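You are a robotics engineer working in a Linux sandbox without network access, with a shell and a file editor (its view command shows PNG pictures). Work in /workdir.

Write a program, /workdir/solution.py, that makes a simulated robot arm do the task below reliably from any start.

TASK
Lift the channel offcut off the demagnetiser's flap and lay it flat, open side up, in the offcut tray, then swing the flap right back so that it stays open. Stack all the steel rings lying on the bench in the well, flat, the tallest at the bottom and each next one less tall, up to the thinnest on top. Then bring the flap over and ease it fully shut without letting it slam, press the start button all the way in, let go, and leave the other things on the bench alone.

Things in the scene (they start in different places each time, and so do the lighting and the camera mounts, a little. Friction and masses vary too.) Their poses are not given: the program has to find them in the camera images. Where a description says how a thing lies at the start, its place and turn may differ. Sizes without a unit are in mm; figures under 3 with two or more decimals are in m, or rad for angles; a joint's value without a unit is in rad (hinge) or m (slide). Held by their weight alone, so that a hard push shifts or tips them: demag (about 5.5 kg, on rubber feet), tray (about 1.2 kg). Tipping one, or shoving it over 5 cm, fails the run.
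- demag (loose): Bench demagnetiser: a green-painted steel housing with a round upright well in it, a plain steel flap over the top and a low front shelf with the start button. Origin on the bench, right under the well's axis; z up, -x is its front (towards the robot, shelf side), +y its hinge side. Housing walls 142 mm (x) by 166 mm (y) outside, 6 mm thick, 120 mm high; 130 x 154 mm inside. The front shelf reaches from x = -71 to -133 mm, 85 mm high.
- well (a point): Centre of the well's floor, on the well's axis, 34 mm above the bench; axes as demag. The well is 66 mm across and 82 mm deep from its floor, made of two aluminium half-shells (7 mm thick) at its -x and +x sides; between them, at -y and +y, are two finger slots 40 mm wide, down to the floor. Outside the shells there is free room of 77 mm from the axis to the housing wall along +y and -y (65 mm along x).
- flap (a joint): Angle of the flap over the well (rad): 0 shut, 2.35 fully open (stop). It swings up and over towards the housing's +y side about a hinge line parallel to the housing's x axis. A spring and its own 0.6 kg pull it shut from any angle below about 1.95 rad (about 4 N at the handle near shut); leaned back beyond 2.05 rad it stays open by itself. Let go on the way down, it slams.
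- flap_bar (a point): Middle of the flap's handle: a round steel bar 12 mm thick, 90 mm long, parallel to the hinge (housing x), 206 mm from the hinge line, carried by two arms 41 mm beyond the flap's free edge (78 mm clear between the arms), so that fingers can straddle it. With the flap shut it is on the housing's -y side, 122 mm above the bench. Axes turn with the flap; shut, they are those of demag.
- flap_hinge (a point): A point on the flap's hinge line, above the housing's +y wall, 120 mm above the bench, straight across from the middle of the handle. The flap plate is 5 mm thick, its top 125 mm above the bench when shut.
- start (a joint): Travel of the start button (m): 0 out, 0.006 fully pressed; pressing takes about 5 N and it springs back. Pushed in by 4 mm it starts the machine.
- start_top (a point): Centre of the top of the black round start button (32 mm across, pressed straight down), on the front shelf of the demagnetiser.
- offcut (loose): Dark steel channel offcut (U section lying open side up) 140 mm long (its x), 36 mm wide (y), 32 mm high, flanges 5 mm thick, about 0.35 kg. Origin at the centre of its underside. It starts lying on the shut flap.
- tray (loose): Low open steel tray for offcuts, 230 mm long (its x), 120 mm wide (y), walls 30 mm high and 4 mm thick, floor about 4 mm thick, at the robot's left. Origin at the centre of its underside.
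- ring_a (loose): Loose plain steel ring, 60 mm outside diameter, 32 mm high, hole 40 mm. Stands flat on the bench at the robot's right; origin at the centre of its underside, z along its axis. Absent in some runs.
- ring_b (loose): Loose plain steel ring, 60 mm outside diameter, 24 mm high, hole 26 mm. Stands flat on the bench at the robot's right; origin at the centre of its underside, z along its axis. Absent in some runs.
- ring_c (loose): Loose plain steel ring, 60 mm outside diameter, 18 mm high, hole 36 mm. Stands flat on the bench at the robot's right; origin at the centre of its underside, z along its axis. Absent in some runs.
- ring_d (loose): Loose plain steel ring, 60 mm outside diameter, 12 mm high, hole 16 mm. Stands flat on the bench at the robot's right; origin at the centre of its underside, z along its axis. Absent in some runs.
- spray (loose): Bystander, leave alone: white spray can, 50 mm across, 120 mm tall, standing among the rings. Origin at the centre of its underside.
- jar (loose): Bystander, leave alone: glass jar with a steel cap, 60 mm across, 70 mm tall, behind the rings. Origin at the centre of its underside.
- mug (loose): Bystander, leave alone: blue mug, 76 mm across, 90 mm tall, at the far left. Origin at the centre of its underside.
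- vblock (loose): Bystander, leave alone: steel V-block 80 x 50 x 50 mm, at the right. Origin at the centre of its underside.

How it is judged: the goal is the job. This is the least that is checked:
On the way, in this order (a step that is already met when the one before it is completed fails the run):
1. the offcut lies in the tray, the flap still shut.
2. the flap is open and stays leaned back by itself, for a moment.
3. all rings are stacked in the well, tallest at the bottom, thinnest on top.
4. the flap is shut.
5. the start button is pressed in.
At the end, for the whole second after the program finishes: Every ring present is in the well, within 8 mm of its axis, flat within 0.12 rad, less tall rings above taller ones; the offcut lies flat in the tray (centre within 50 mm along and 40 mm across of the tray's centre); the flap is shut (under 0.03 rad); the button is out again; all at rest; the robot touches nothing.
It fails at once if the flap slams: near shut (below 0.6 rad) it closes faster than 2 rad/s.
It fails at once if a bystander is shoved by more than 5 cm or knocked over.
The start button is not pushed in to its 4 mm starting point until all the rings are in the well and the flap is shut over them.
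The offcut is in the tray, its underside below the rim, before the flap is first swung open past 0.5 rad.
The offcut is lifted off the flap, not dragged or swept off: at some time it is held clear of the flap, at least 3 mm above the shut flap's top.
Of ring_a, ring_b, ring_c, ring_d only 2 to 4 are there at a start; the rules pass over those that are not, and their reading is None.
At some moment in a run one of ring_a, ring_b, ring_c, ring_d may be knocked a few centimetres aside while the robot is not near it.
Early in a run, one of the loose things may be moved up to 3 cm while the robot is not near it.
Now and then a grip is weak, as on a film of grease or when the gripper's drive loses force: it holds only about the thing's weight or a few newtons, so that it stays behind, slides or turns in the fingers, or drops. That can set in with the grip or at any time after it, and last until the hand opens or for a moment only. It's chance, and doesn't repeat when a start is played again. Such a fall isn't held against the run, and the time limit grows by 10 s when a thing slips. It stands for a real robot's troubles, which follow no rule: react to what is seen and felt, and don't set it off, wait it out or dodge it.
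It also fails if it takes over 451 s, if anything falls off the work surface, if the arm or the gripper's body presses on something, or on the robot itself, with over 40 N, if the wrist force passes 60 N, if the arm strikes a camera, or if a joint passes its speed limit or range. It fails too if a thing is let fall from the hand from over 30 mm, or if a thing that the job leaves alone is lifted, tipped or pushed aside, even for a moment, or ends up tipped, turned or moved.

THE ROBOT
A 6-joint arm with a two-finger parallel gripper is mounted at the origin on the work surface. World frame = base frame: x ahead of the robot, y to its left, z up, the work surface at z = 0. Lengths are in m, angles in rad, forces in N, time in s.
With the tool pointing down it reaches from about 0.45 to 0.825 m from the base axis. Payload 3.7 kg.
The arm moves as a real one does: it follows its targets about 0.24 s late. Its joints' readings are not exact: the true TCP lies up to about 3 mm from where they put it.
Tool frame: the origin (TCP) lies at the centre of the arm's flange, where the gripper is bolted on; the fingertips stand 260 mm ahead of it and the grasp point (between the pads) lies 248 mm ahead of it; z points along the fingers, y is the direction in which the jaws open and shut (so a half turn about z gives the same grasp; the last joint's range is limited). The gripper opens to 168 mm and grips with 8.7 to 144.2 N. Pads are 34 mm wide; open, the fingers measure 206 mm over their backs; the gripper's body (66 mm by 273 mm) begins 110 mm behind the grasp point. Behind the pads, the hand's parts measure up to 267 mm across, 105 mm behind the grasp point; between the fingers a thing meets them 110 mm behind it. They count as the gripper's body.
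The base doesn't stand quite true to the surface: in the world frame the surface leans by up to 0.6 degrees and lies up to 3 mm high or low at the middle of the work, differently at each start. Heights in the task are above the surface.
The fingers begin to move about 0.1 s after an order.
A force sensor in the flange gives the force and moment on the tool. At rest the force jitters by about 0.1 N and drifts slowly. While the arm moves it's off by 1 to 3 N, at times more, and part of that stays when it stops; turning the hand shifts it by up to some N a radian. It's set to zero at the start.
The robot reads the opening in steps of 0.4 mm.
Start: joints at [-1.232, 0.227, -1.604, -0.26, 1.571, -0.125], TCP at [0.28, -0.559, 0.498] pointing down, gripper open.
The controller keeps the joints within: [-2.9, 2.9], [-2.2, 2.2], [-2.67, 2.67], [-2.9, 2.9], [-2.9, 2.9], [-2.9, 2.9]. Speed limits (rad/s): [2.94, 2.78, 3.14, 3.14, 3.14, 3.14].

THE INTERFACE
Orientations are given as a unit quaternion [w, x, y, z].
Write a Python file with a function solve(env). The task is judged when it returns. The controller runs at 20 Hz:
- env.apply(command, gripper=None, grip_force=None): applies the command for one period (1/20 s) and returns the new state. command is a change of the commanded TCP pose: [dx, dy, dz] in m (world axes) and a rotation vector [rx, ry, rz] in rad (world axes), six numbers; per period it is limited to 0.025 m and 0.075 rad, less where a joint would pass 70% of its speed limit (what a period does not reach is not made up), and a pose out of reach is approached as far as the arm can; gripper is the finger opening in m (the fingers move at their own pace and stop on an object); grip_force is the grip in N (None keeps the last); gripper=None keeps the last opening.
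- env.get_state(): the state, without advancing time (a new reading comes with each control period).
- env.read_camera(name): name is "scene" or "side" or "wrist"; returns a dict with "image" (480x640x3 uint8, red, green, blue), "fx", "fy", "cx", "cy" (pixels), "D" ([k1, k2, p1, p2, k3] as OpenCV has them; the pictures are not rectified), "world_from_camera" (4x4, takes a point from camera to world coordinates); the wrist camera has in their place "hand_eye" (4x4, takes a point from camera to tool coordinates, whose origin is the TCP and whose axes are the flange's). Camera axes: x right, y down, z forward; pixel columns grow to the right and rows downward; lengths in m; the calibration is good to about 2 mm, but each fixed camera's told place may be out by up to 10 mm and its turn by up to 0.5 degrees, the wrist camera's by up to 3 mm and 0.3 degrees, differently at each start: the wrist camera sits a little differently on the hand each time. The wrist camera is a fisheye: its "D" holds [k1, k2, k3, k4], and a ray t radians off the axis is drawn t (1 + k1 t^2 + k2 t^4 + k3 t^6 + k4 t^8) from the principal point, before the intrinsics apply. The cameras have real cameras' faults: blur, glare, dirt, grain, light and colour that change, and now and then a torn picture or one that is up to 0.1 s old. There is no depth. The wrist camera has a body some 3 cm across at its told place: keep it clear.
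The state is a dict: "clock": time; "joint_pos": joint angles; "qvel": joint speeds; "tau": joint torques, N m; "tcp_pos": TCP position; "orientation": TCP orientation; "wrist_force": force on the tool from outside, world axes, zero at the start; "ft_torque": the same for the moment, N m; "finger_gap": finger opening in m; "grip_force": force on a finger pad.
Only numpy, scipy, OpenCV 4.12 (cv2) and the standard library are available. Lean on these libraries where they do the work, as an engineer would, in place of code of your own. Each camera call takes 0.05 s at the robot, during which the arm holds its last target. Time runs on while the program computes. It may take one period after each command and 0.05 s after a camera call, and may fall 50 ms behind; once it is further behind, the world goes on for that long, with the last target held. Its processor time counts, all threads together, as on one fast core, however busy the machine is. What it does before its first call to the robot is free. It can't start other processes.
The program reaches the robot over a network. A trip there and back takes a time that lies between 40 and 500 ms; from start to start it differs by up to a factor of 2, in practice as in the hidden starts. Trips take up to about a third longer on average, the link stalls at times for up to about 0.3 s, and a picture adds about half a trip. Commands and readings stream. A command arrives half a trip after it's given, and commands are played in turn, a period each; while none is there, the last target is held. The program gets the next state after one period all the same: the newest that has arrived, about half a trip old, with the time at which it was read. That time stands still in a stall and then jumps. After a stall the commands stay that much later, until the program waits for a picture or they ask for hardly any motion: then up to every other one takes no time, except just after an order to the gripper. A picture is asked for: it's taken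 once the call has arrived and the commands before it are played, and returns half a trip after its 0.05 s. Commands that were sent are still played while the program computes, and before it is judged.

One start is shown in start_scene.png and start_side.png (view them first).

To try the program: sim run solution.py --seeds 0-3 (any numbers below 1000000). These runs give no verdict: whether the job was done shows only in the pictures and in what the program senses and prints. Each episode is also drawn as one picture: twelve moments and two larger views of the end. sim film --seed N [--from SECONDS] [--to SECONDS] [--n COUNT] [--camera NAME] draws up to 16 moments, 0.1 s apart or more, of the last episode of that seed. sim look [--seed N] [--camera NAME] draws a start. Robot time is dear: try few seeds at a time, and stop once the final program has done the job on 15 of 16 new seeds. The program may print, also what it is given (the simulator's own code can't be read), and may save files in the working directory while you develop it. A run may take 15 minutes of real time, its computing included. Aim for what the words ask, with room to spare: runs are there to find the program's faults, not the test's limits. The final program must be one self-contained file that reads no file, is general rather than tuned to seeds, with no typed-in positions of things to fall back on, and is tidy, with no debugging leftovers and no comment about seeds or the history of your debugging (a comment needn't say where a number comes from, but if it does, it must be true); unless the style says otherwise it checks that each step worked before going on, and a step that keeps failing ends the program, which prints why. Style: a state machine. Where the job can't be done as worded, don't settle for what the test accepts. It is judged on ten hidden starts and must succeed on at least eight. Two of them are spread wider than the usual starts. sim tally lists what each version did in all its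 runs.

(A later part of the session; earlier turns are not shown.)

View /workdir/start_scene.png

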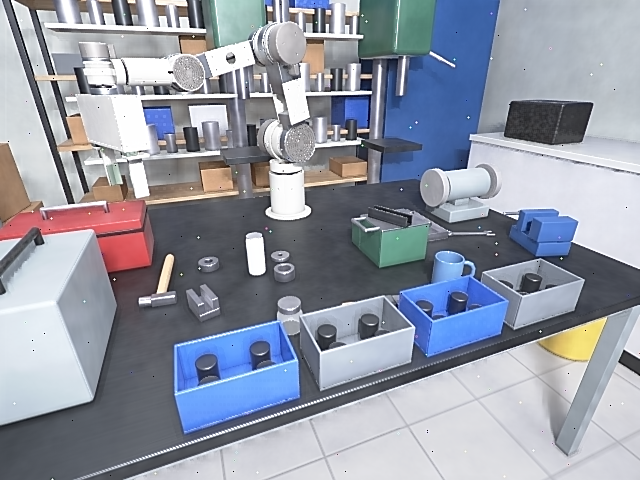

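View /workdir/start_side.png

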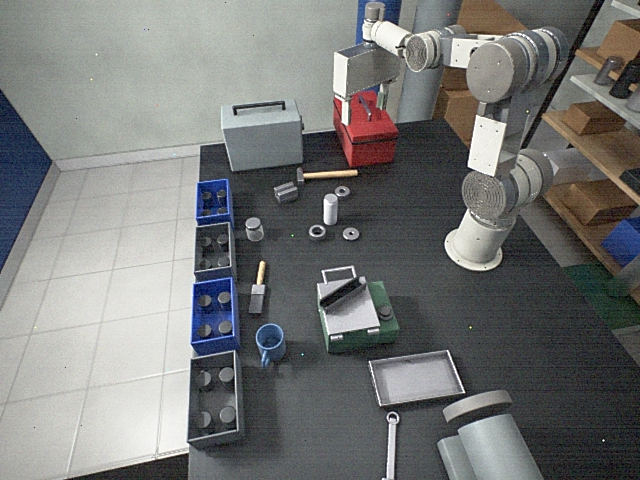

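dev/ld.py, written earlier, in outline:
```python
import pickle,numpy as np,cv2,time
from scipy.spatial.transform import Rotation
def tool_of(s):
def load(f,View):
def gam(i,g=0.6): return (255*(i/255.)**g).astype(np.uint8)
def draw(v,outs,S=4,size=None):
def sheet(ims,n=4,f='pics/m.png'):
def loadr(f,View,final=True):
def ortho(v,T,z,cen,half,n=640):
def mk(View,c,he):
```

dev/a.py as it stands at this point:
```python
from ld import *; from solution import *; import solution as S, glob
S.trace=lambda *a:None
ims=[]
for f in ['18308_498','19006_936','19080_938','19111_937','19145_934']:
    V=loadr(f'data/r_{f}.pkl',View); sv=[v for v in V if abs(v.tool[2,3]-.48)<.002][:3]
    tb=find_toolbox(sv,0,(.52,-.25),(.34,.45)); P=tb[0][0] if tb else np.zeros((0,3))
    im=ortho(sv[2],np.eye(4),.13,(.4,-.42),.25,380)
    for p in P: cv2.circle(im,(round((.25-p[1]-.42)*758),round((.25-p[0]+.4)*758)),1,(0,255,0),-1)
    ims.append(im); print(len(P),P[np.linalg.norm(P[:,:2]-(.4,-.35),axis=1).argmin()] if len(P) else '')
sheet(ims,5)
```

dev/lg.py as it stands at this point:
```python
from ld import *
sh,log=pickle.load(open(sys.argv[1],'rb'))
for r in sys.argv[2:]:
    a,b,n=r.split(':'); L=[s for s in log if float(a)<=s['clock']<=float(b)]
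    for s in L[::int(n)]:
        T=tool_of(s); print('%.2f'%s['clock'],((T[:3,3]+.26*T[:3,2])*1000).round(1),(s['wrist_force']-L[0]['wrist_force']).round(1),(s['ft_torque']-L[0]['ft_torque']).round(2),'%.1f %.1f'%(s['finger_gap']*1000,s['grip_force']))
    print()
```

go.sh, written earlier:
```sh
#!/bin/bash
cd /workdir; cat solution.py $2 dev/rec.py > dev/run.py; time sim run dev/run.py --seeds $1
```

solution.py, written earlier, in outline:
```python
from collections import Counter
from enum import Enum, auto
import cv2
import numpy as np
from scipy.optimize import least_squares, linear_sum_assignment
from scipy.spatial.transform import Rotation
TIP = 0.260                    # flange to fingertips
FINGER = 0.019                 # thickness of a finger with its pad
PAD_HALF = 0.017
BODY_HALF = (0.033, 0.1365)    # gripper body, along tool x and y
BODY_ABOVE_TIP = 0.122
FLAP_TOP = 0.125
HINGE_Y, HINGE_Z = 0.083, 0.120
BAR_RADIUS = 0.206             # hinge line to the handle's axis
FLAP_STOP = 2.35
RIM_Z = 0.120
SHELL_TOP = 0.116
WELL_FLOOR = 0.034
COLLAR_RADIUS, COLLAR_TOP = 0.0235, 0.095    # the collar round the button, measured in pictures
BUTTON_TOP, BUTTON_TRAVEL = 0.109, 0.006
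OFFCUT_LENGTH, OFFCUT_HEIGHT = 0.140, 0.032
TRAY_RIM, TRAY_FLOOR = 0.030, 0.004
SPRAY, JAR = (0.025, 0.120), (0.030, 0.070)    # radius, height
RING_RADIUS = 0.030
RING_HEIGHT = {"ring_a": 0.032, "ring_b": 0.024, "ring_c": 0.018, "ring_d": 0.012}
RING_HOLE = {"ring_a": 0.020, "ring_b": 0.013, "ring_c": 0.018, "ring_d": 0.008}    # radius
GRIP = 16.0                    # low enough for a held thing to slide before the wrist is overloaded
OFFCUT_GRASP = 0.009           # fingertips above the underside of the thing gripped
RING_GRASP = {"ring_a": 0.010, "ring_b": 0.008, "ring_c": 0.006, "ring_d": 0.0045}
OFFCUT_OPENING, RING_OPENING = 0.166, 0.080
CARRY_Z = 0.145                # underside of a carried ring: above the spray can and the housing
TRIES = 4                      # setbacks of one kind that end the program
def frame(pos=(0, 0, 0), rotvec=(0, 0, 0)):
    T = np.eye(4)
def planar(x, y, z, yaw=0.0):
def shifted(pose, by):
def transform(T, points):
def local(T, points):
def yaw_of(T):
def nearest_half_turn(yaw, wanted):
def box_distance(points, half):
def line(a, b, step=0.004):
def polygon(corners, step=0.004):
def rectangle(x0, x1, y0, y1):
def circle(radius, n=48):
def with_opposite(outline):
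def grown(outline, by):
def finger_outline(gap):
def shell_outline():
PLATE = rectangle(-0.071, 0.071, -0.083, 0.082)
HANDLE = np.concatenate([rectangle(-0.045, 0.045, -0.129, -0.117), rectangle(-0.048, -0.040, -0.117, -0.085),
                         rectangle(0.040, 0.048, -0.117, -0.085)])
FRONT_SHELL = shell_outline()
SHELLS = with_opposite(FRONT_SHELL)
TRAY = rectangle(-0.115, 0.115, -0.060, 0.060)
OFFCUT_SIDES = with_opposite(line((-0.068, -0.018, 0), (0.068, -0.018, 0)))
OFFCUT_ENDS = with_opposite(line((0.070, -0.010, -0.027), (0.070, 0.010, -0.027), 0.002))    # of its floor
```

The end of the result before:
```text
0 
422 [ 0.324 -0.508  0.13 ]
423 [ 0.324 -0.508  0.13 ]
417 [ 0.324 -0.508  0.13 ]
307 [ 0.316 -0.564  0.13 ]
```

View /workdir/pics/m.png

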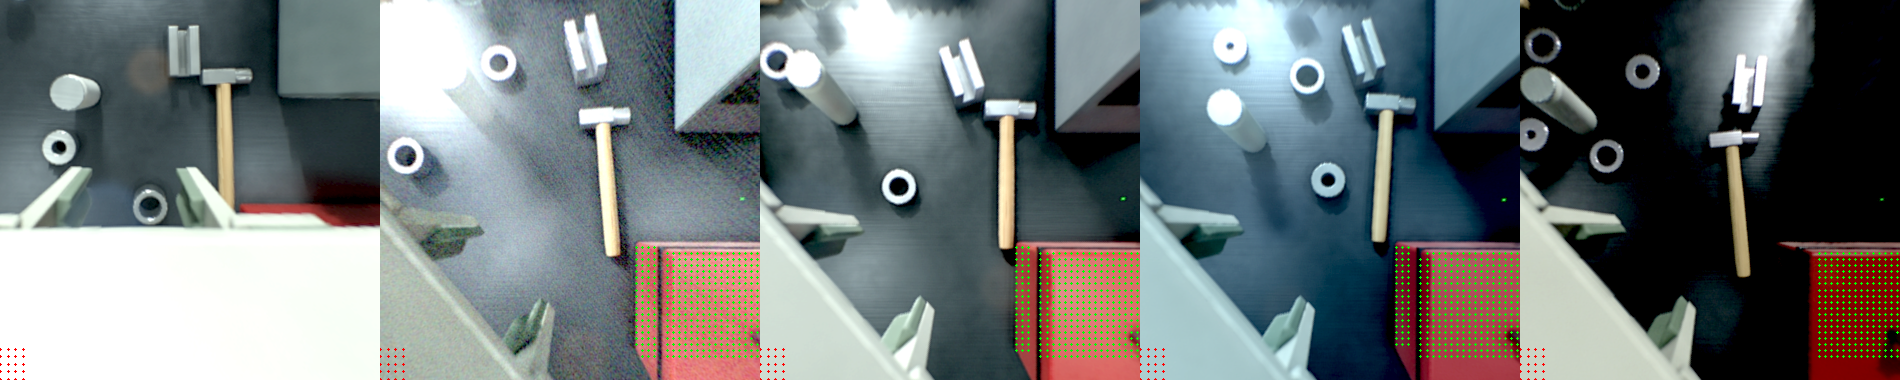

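```bash
cd /workdir; (cat solution.py; echo VARIANT=0; cat dev/drop.py dev/rec.py) > dev/run_a.py; (cat solution.py; echo VARIANT=1; cat dev/drop.py dev/rec.py) > dev/run_b.py
sim run dev/run_a.py --seeds 131 > a.log 2>&1 & sim run dev/run_b.py --seeds 5 > b.log 2>&1 & dev/go.sh 112 > c.log 2>&1; wait; cat a.log b.log c.log | grep -v "spot\|bystander"
```

```text
seed 131: ran (179.33 s, 4.46 s of it while the program computed)
  peaks (forces smoothed over 0.04 s; joint_speed as a share of its limit): {'wrist_N': 17.49, 'joint_speed': 0.43}
  printed:
       0.0 FIND_MACHINE
       flap match 0.685 0.645
       tray match 0.546 0.825
       10.3 CALIBRATE
       flap match 0.651 0.592
       calibration [ 0.1873 -1.487  -3.5155 -1.0992  1.9315  0.7902  0.6378 -0.77    0.5835 -0.983  -1.5559 -0.4023  0.2246] 0.919
       offcut 0.988 0.7 [0.5069 0.1957 0.1535] 0.274
       21.8 GRASP_OFFCUT
       offcut 0.841 0.838 [0.5082 0.1948 0.1535] 0.275
       31.5 PLACE_OFFCUT
       tray match 0.45 1.0
       tray [-4.8855 -0.2958 -3.5155]
       lowered True 0.63 0.14
       47.1 CHECK_OFFCUT
       offcut 0.982 0.648 [0.3638 0.4431 0.0325] 0.091
       52.4 OPEN_FLAP
       flap match 0.672 0.629
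       flap 0.969 [0.1759 0.333  0.3652] -0.015
       73.1 MEASURE_WELL
       well 0.958 [ -0.4068  -0.3532 116.9736] -0.0
       76.0 FIND_RINGS
       85.3 AIM_AT_RING
       ring ring_b 0.947 1.0 [-0.001   0.0011  0.    ]
       ring ring_a 0.772 0.929 [-0.0006  0.001   0.    ]
       89.7 GRASP_RING
       ring ring_a 0.702 0.762 [-0.0007  0.0001  0.    ]
       95.8 CARRY_RING
       in hand 0.936 [0.3872 0.6112 1.5722] 0.027 0.059
       99.4 INSERT_RING
    FORCED DROP first ring arriving 101.55 [ 0.0001 -0.0025  0.155 ]
    INSERT_RING: the ring slipped out of the fingers
       103.5 CHECK_STACK
       ring ring_a -0.014 0.195 [-0.006   0.0012 -0.0047]
    CHECK_STACK: the ring is not lying flat on the stack
       105.9 FIND_RINGS
    FIND_RINGS: ring_a is not to be seen on the bench
       114.8 CHECK_STACK
       ring ring_a -0.018 0.18 [-0.0064  0.0008 -0.002 ]
    CHECK_STACK: the ring is not lying flat on the stack
       119.8 TAKE_RING_OUT
    TAKE_RING_OUT: no ring is between the fingers
       133.8 FIND_RINGS
    FIND_RINGS: ring_a is not to be seen on the bench
       143.7 CHECK_STACK
       ring ring_a -0.351 0.017 [0.0037 0.0053 0.0005]
    CHECK_STACK: the ring is not lying flat on the stack
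       148.6 TAKE_RING_OUT
    TAKE_RING_OUT: no ring is between the fingers
       162.8 FIND_RINGS
    FIND_RINGS: ring_a is not to be seen on the bench
       172.7 CHECK_STACK
       ring ring_a -0.346 0.024 [0.004  0.0051 0.    ]
    CHECK_STACK: the ring is not lying flat on the stack
    Stopped: CHECK_STACK keeps failing: the ring is not lying flat on the stack
    saved data/r_21251_720.pkl cpu 12.8 wall apply 259 cam 47 (30)
seed 131 drawn, picture: /workdir/pics/film_18_131.png
1 run
seed 5: ran (211.3 s, 4.6 s of it while the program computed)
  peaks (forces smoothed over 0.04 s; joint_speed as a share of its limit): {'wrist_N': 18.18, 'joint_speed': 0.44}
  printed:
       0.0 FIND_MACHINE
       flap match 0.651 0.57
       tray match 0.702 0.717
       9.9 CALIBRATE
       flap match 0.678 0.655
       calibration [-0.6111  1.5932 -1.1422 -0.2136  1.4105 -1.6458  0.3973 -1.5883 -0.7759 -1.9546 -0.755  -2.134  -2.2691] 0.923
       offcut 0.958 0.833 [0.4795 0.1635 0.1559] -0.727
       20.8 GRASP_OFFCUT
       offcut 1.046 0.841 [0.4795 0.1634 0.1559] -0.73
       29.9 PLACE_OFFCUT
       tray match 0.353 0.851
       tray [-1.9479  0.9836 -1.1422]
       lowered True 2.351 0.14
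       42.8 CHECK_OFFCUT
       offcut 0.826 0.636 [0.5161 0.3517 0.0349] -0.065
       48.0 OPEN_FLAP
       flap match 0.715 0.672
       flap 0.976 [ 0.0667 -0.0515  0.2705] -0.005
       67.8 MEASURE_WELL
       well 0.958 [ -0.1598  -0.2668 116.8516] -0.0
       70.5 FIND_RINGS
       78.6 AIM_AT_RING
       ring ring_a 0.98 1.0 [-0.0012  0.0027  0.    ]
       ring ring_d 0.023 0.053 [ 0.042  -0.0143  0.    ]
       83.0 GRASP_RING
       ring ring_a 0.978 1.0 [-0.0003 -0.0003  0.    ]
       88.8 CARRY_RING
       in hand 0.883 [-0.0606 -0.436   0.7142] 0.016 0.06
       92.0 INSERT_RING
       in hand 0.595 [ 0.1636 -0.3129 -0.0583] 0.001 0.06
       well 0.958 [ -0.0328   0.2299 116.    ] 0.0
       lowered True 1.074 0.06
       109.2 CHECK_STACK
       ring ring_a 0.57 0.808 [ 0.0003  0.0008 -0.0022]
       111.5 AIM_AT_RING
       ring ring_b 0.97 1.0 [-0.0001  0.0019  0.    ]
       115.5 GRASP_RING
       ring ring_b 0.972 1.0 [-0.0007 -0.0002  0.    ]
       121.1 CARRY_RING
       in hand 0.894 [-0.1082  0.5171  0.806 ] 0.025 0.059
       125.8 INSERT_RING
    FORCED DROP second ring arriving 127.0833 [ 0.0006 -0.0009  0.153 ]
    INSERT_RING: the ring slipped out of the fingers
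       128.9 CHECK_STACK
       ring ring_b -0.279 0.094 [-0.0078  0.0024  0.0019]
       ring ring_a -0.412 0.075 [-0.0008  0.0071  0.    ]
    CHECK_STACK: the ring is not lying flat on the stack
       130.9 FIND_RINGS
    FIND_RINGS: ring_b is not to be seen on the bench
       139.3 CHECK_STACK
       ring ring_b -0.282 0.1 [-0.0077  0.0019  0.0002]
       ring ring_a -0.419 0.094 [-0.0003  0.0072  0.    ]
    CHECK_STACK: the ring is not lying flat on the stack
       144.0 TAKE_RING_OUT
       157.0 SET_RING_DOWN
       lowered True 6.731 0.061
       169.6 AIM_AT_RING
       ring ring_b 0.184 0.122 [ 0.0305 -0.0156  0.    ]
    AIM_AT_RING: the ring is not where it was seen
       171.9 FIND_RINGS
    FIND_RINGS: ring_b is not to be seen on the bench
       180.2 CHECK_STACK
       ring ring_b 0.164 0.225 [ 0.0045 -0.001  -0.0041]
       ring ring_a 0.755 0.919 [-0.0008  0.0011  0.    ]
    CHECK_STACK: the ring is not lying flat on the stack
       185.0 TAKE_RING_OUT
    TAKE_RING_OUT: no ring is between the fingers
       196.0 FIND_RINGS
    FIND_RINGS: ring_b is not to be seen on the bench
       205.0 CHECK_STACK
       ring ring_b 0.155 0.212 [ 0.0045 -0.001  -0.0037]
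       ring ring_a 0.745 0.916 [-0.0009  0.0011  0.    ]
    CHECK_STACK: the ring is not lying flat on the stack
    Stopped: CHECK_STACK keeps failing: the ring is not lying flat on the stack
    saved data/r_21237_721.pkl cpu 14.3 wall apply 251 cam 41 (36)
seed 5 drawn, picture: /workdir/pics/film_20_5.png
1 run
seed 112: ran (280.33 s, 3.42 s of it while the program computed)
  peaks (forces smoothed over 0.04 s; joint_speed as a share of its limit): {'wrist_N': 18.38, 'joint_speed': 0.64}
  printed:
       0.0 FIND_MACHINE
       flap match 0.679 0.681
       tray match 0.503 0.667
       10.8 CALIBRATE
       flap match 0.644 0.65
       calibration [ 1.1588  0.5008 -4.6596  0.4137  0.4762 -4.9843  0.564  -0.1124 -1.7786  0.2828 -0.7005 -1.3031  1.0997] 0.915
       offcut 0.927 0.743 [0.5741 0.1615 0.1523] -0.533
       23.0 GRASP_OFFCUT
       offcut 0.97 0.816 [0.5731 0.1613 0.1523] -0.531
       33.2 PLACE_OFFCUT
       tray match 0.457 1.0
       tray [-3.6998  1.8136 -4.6596]
       lowered True -2.195 0.14
       51.6 CHECK_OFFCUT
       offcut 1.111 0.966 [0.339  0.4149 0.0313] 0.064
       57.2 OPEN_FLAP
       flap match 0.712 0.686
       flap 0.977 [ 0.1368 -0.3055  0.2311] 0.002
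       78.5 MEASURE_WELL
       well 0.948 [ -0.6665   0.4059 116.4632] 0.001
       83.8 FIND_RINGS
       93.4 AIM_AT_RING
       ring ring_a 0.976 1.0 [-0.0009  0.0007  0.    ]
       ring ring_d 0.975 1.0 [-0.001   0.0009  0.    ]
       97.8 GRASP_RING
       ring ring_a 0.978 0.988 [-0.0007 -0.0001  0.    ]
       104.1 CARRY_RING
       in hand 0.966 [-0.1332  0.1276 -0.5255] 0.029 0.06
       107.6 INSERT_RING
       in hand 0.737 [1.1498 0.1774 1.0382] 0.031 0.059
       well 0.958 [ -0.0104   0.6289 116.    ] 0.0
       lowered True 2.222 0.059
       126.9 CHECK_STACK
       ring ring_a 0.542 0.95 [ 0.0005  0.0005 -0.0028]
       129.3 AIM_AT_RING
       ring ring_b 0.977 1.0 [0.0006 0.0011 0.    ]
       134.2 GRASP_RING
       ring ring_b 0.981 1.0 [-0.0005  0.0002  0.    ]
       140.5 CARRY_RING
       in hand 0.9 [-0.311   0.1692  0.0946] 0.017 0.06
       145.0 INSERT_RING
       in hand 0.74 [0.5905 0.1906 0.2684] 0.008 0.06
       well 0.917 [ -0.058   -0.2845 116.    ] 0.0
       lowered True -1.741 0.06
       164.7 CHECK_STACK
       ring ring_b 0.489 0.825 [ 0.0014  0.0001 -0.0037]
       ring ring_a 0.397 0.252 [-0.0039  0.0051  0.    ]
       167.2 AIM_AT_RING
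       ring ring_c 0.978 1.0 [-0.0004  0.0017  0.    ]
       ring ring_d 0.058 0.071 [-0.0063 -0.0615  0.    ]
       171.7 GRASP_RING
       ring ring_c 0.983 1.0 [-0.0006 -0.0001  0.    ]
       179.3 CARRY_RING
       in hand 0.867 [0.0446 0.7671 1.0291] 0.01 0.058
       183.5 INSERT_RING
       in hand 0.673 [0.0973 0.7209 0.9048] 0.004 0.058
       well 0.917 [  0.0697  -0.1297 116.    ] 0.0
       lowered True -0.842 0.058
       201.2 CHECK_STACK
       ring ring_c 0.516 0.823 [ 0.0007 -0.0004 -0.0035]
       ring ring_b 0.482 0.279 [-0.0072  0.0009  0.    ]
       203.7 AIM_AT_RING
       ring ring_d 0.978 1.0 [0.0002 0.0001 0.    ]
       208.0 GRASP_RING
       ring ring_d 0.981 1.0 [-0.0004  0.      0.    ]
       217.1 CARRY_RING
       in hand 0.919 [-0.1729  0.3644 -0.3386] 0.007 0.06
       220.6 INSERT_RING
       in hand 0.741 [0.7556 0.527  0.2442] 0.029 0.06
       well 0.938 [  0.0315  -0.0165 116.    ] 0.0
       lowered True -0.296 0.06
       235.8 CHECK_STACK
       ring ring_d 0.862 1.0 [ 0.0011 -0.0005 -0.0016]
       ring ring_c 0.129 0.6 [-0.0002  0.      0.    ]
       238.4 CLOSE_FLAP
       256.1 FIND_BUTTON
       well 0.0 [  0.   0. 116.] 0.0
       flap match 0.74 0.691
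       flap 0.968 [ 0.8171 -0.9022  0.1869] 0.001
       button 0.317 [-101.   32.   95.]
       259.6 PRESS_BUTTON
       press True -1.554
    Done: ring_a, ring_b, ring_c, ring_d stacked, flap shut, start button pressed
    saved data/r_21305_725.pkl cpu 13.3 wall apply 315 cam 46 (34)
seed 112 drawn, picture: /workdir/pics/film_19_112.png
1 run

real	6m17.287s
user	0m0.040s
sys	0m0.016s
```

```bash
cd /workdir; cat > dev/a.py <<'E'
from ld import *
ims=[]
for f,ts in (('21251_720',(52,89,105,148)),('21237_721',(130,171,174,177))):
    sh=pickle.load(open(f'data/r_{f}.pkl','rb'))[0]
    for t in ts:
        s=min(sh,key=lambda s:abs(s['state']['clock']-t))
        ims.append(cv2.resize(gam(s['image'][110:300,235:425,::-1].copy()),(480,480),interpolation=cv2.INTER_CUBIC))
sheet(ims)
E
python3 dev/a.py; python3 dev/lg.py data/r_21251_720.pkl 130:134:6;python3 dev/lg.py data/r_21237_721.pkl 150:169:12
```

View /workdir/pics/m.png

View /workdir/pics/film_19_112.png

```text
130.00 [521.  192.5  52.9] [0. 0. 0.] [0. 0. 0.] 83.8 0.0
130.28 [521.  192.5  50.4] [ 0.4  0.1 -0.1] [-0.01 -0.02 -0.01] 83.8 0.0
130.56 [521.  192.6  48.3] [ 0.3 -0.2 -0.5] [-0.02 -0.02 -0.  ] 83.8 0.0
130.90 [521.  192.5  46.3] [ 0.4 -0.3 -0.2] [-0.   -0.03 -0.01] 83.8 0.0
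131.18 [521.  192.5  45. ] [ 0.5  0.  -0.4] [-0.03 -0.02 -0.  ] 83.8 0.0
131.42 [521.  192.5  44.3] [ 0.4  0.1 -0.1] [-0.01 -0.02 -0.01] 83.8 0.0
131.76 [521.  192.5  43.9] [-0.1 -0.3 -0.1] [-0.02 -0.01  0.  ] 83.8 0.0
132.07 [521.  192.5  43.9] [ 0.2 -0.5 -0.1] [-0.02 -0.02 -0.01] 83.8 0.0
132.40 [520.9 192.9  43.9] [-0.3  6.9 -4.1] [ 1.74  0.   -0.03] 42.7 2.8
132.69 [520.5 193.7  43.7] [ 1.   5.6 -2.9] [ 1.47 -0.24 -0.02] 31.6 16.0
132.99 [520.5 193.7  43.7] [ 0.8  5.7 -2.7] [ 1.46 -0.24 -0.  ] 31.6 16.0
133.28 [520.5 193.7  43.7] [ 0.9  5.8 -2.8] [ 1.46 -0.26 -0.02] 31.6 16.0
133.57 [520.8 192.5  43.6] [ 0.  -0.3 -0.3] [-0.   -0.03 -0.03] 48.4 0.0
133.88 [520.8 192.4  43.6] [ 0.1 -0.3 -0.3] [-0.01 -0.04 -0.  ] 72.0 0.0

150.00 [499.4 168.5 103.5] [0. 0. 0.] [0. 0. 0.] 83.8 0.0
150.59 [499.4 168.6  94.9] [ 0.1 -1.  -0.4] [-0.05 -0.    0.03] 83.8 0.0
151.24 [499.4 168.6  86.3] [-0.1 -0.3 -0.6] [-0.04  0.01  0.  ] 83.8 0.0
151.82 [499.4 168.5  80. ] [ 0.  -0.5 -0.4] [-0.02  0.03  0.02] 83.8 0.0
152.41 [499.4 168.5  75.7] [ 0.5 -0.5 -0.2] [-0.02 -0.04  0.02] 83.8 0.0
153.01 [499.4 168.5  74. ] [ 0.3 -0.4  0.1] [-0.03 -0.02  0.01] 83.8 0.0
153.62 [499.5 168.6  74. ] [ 0.5  0.3 -0.3] [ 0.13 -0.12  0.02] 61.0 16.0
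154.23 [499.4 168.6  74. ] [ 0.9  0.1 -0.4] [ 0.13 -0.12  0.03] 61.0 16.0
154.82 [498.5 168.4  78.7] [ 0.3 -0.4 -5.7] [ 0.   -0.09  0.03] 61.0 16.0
155.43 [499.4 168.5 100.1] [ 0.1 -0.7 -5.8] [-0.08  0.01  0.02] 61.0 16.0
156.03 [499.5 168.5 128.8] [ 0.9 -0.5 -5.7] [-0.05 -0.05  0.03] 61.0 16.0
156.59 [499.5 168.5 152.3] [-0.3 -1.  -5.1] [-0.07 -0.03  0.02] 61.0 16.0
157.24 [499.4 168.5 164.5] [-0.1 -0.6 -5.2] [-0.04 -0.04  0.03] 61.0 16.0
157.83 [502.5 159.5 165.6] [-0.6  0.4 -5.4] [0.11 0.02 0.01] 61.0 16.0
158.41 [521.2  87.2 165. ] [ 0.5  1.5 -5.5] [ 0.13  0.01 -0.01] 61.0 16.0
159.03 [556.2 -43.8 165. ] [ 1.8  1.2 -6.2] [ 0.15 -0.07 -0.1 ] 61.0 16.0
159.64 [ 592.3 -179.3  165. ] [ 2.6  2.5 -6.2] [ 0.1  -0.2  -0.14] 61.0 16.0
160.19 [ 615.9 -270.6  164.3] [ 4.1  2.5 -5.1] [ 0.08 -0.29 -0.17] 61.0 16.0
160.83 [ 624.1 -296.1  165.3] [ 4.   2.7 -4.7] [ 0.16 -0.27 -0.15] 61.0 16.0
161.41 [ 624.6 -297.1  154.1] [ 4.   2.1 -4.3] [ 0.18 -0.31 -0.19] 61.0 16.0
162.02 [ 623.5 -296.5   78.9] [ 4.1  2.7 -5.2] [ 0.17 -0.31 -0.17] 61.0 16.0
162.63 [ 624.4 -297.    55.5] [ 4.5  2.5 -5. ] [ 0.18 -0.28 -0.18] 61.0 16.0
163.18 [ 623.9 -296.7   31.2] [ 3.9  2.5 -5.2] [ 0.16 -0.27 -0.17] 61.0 16.0
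163.84 [ 624.1 -296.9   23.4] [ 4.9  2.7 -4.8] [ 0.16 -0.32 -0.18] 61.0 16.0
164.43 [ 624.  -296.8   22.3] [ 4.6  2.9 -4.8] [ 0.18 -0.3  -0.17] 61.0 16.0
165.04 [ 624.  -296.7   21.2] [ 4.5  2.9 -5.2] [ 0.15 -0.3  -0.18] 61.0 16.0
165.62 [ 624.  -296.8   20.2] [ 4.2  2.7 -5.1] [ 0.15 -0.28 -0.18] 61.0 16.0
166.23 [ 624.  -296.8   19.1] [ 4.4  2.8 -4.8] [ 0.17 -0.28 -0.16] 61.0 16.0
166.83 [ 624.1 -296.9   16.9] [ 4.3  2.4 -4.3] [ 0.15 -0.29 -0.18] 61.0 16.0
167.37 [ 625.3 -297.6   11.4] [-0.6  5.2 16.9] [ 0.81  1.23 -0.19] 61.0 15.9
168.03 [ 624.6 -296.9   11.8] [6.4 2.6 4.4] [ 0.05 -0.81 -0.16] 61.0 15.9
168.63 [ 623.8 -296.6   11.5] [4.3 2.3 0.1] [ 0.14 -0.3  -0.18] 80.0 0.0
```

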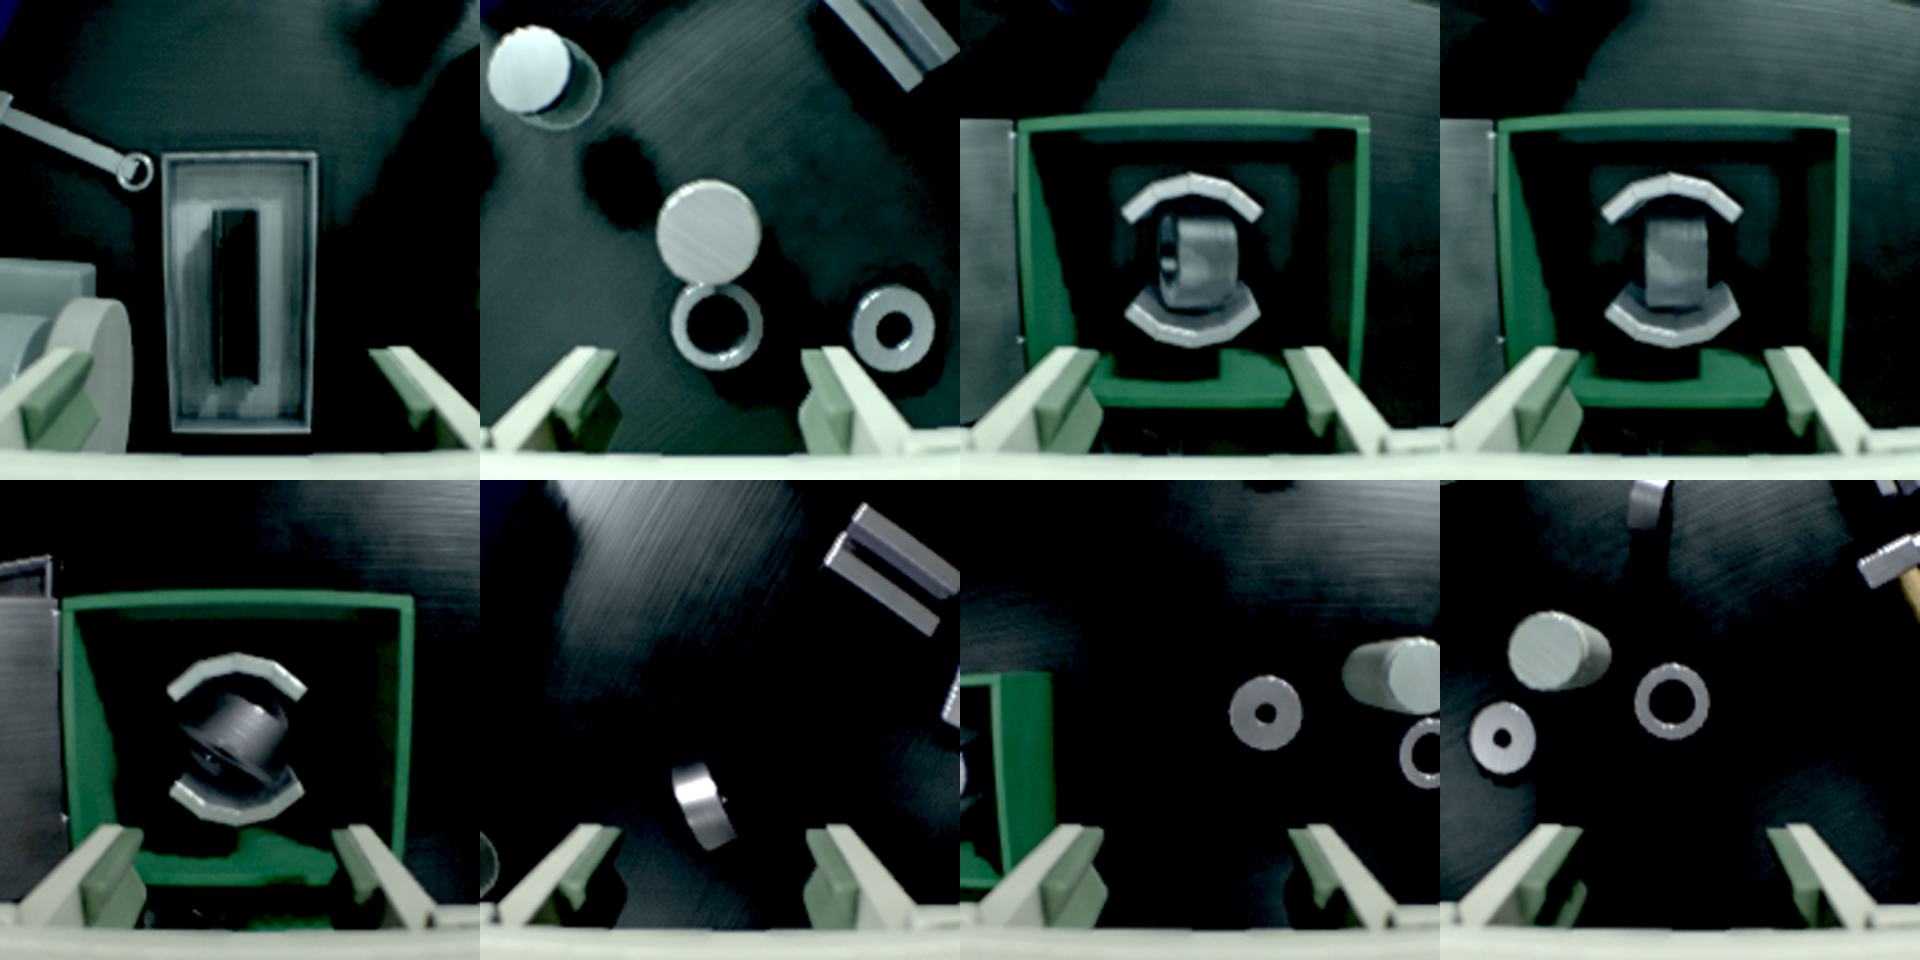

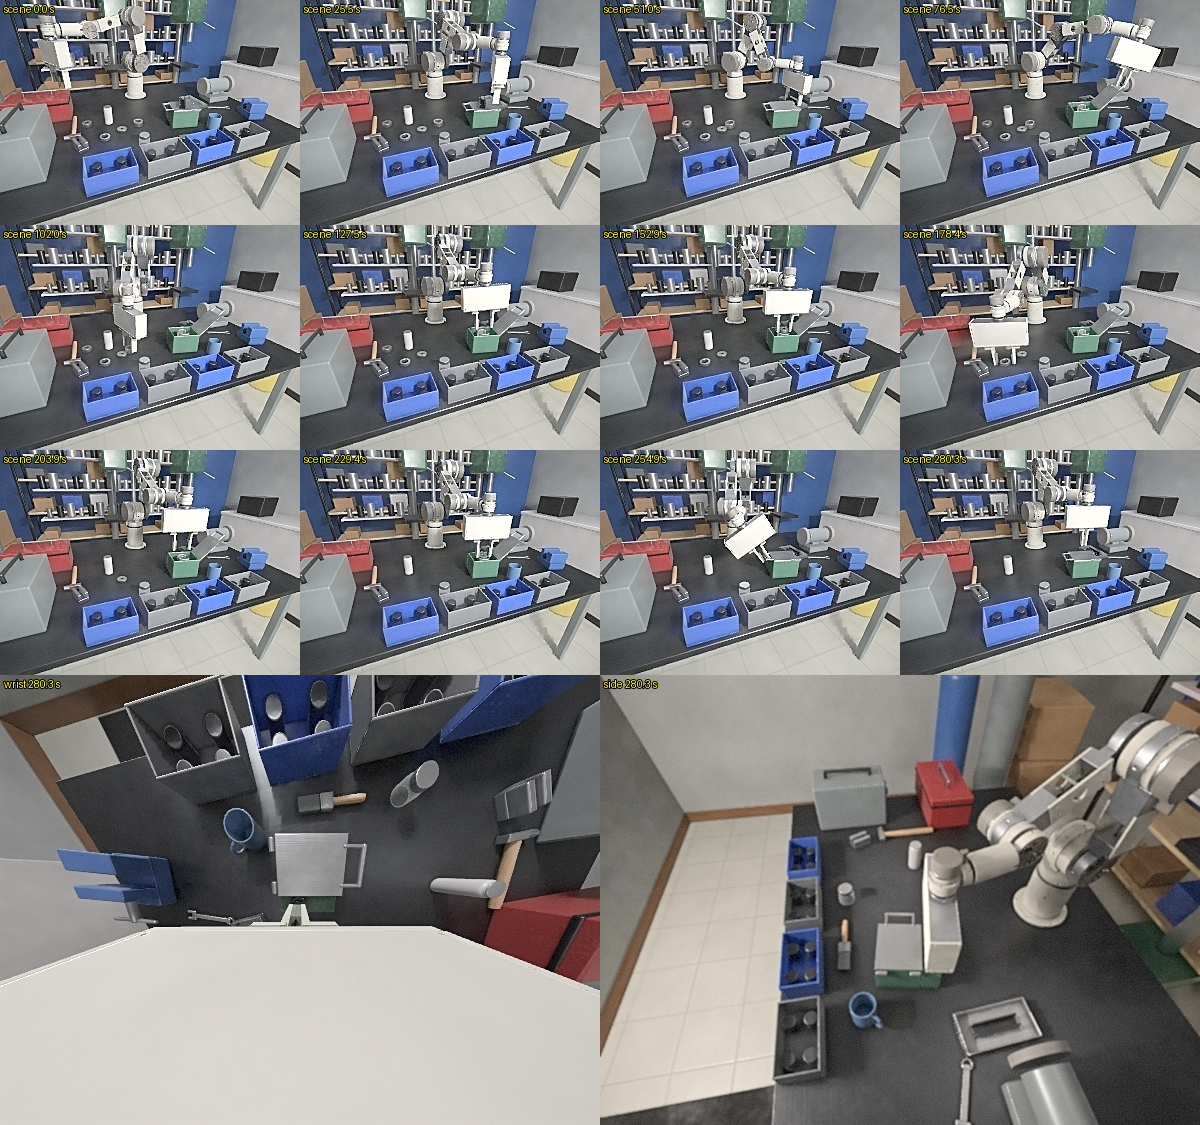

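```bash
cd /workdir; cat > dev/a.py <<'E'
from ld import *; from solution import *; import glob
from scipy.optimize import least_squares
L=[]
for f in sorted(glob.glob('data/r_*.pkl')):
    log=pickle.load(open(f,'rb'))[1]; Q=np.array([s['joint_pos'] for s in log]); W=np.array([s['qvel'] for s in log]); i=np.abs(W).max(1).argmax()
    print(f,'q3',Q[:,2].min().round(2),Q[:,2].max().round(2),'at',round(log[Q[:,2].argmax()]['clock']),'q6',Q[:,5].min().round(2),Q[:,5].max().round(2),'peak',np.abs(W[i]).argmax()+1,np.abs(W[i]).max().round(2),round(log[i]['clock'])); L+=log[::20]
Q=np.array([s['joint_pos'] for s in L]);P=np.array([s['tcp_pos'] for s in L])
def f(p):
    d1,a2,a3,d4,d5,d6=p
    a=Q[:,1];b=a-Q[:,2];c=b+Q[:,3]
    r=a2*np.sin(a)+a3*np.sin(b)+d5*np.sin(c); z=d1+a2*np.cos(a)+a3*np.cos(b)+d5*np.cos(c)
    r=r+d6*np.sin(Q[:,4])*np.cos(c); z=z-d6*np.sin(Q[:,4])*np.sin(c); l=d4+d6*np.cos(Q[:,4])
    return (np.c_[r*np.cos(Q[:,0])-l*np.sin(Q[:,0]),r*np.sin(Q[:,0])+l*np.cos(Q[:,0]),z]-P).ravel()
r=least_squares(f,[.2,.4,.35,.08,.1,.1]);print(r.x,np.abs(r.fun).max())
E
python3 dev/a.py
```

```text
data/r_17246_303.pkl q3 -2.27 -1.09 at 100 q6 -1.8 1.46 peak 6 1.51 15
data/r_18308_498.pkl q3 -2.41 -0.94 at 59 q6 -1.36 1.93 peak 6 1.45 11
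data/r_19006_936.pkl q3 -2.36 -0.36 at 78 q6 -1.84 1.86 peak 3 1.7 79
data/r_19080_938.pkl q3 -2.43 -1.44 at 99 q6 -1.83 1.46 peak 6 1.53 13
data/r_19111_937.pkl q3 -2.37 -1.06 at 70 q6 -2.03 1.73 peak 6 1.61 132
data/r_19145_934.pkl q3 -2.36 -0.96 at 85 q6 -1.39 1.9 peak 6 1.4 12
data/r_19772_456.pkl q3 -2.19 -1.6 at 0 q6 -1.56 1.99 peak 6 1.44 12
data/r_19843_457.pkl q3 -2.05 -1.32 at 94 q6 -1.8 1.46 peak 6 1.46 12
data/r_20020_460.pkl q3 -2.39 -0.97 at 56 q6 -1.39 1.9 peak 6 1.4 12
data/r_20790_484.pkl q3 -2.07 -1.6 at 0 q6 -1.48 1.8 peak 6 1.37 13
data/r_20792_487.pkl q3 -2.17 -1.6 at 0 q6 -1.31 1.96 peak 6 1.45 13
data/r_20871_491.pkl q3 -2.28 -0.97 at 65 q6 -1.39 1.9 peak 6 1.39 12
data/r_21237_721.pkl q3 -2.39 -0.97 at 67 q6 -1.39 2.55 peak 6 1.39 12
data/r_21251_720.pkl q3 -2.37 -0.99 at 73 q6 -1.48 2.22 peak 6 1.37 13
data/r_21305_725.pkl q3 -2.32 -0.18 at 78 q6 -1.31 2.33 peak 3 2.0 79
[ 0.2298  0.3319  0.3261  0.0788  0.2286 -0.0301] 0.023571181038182953
```

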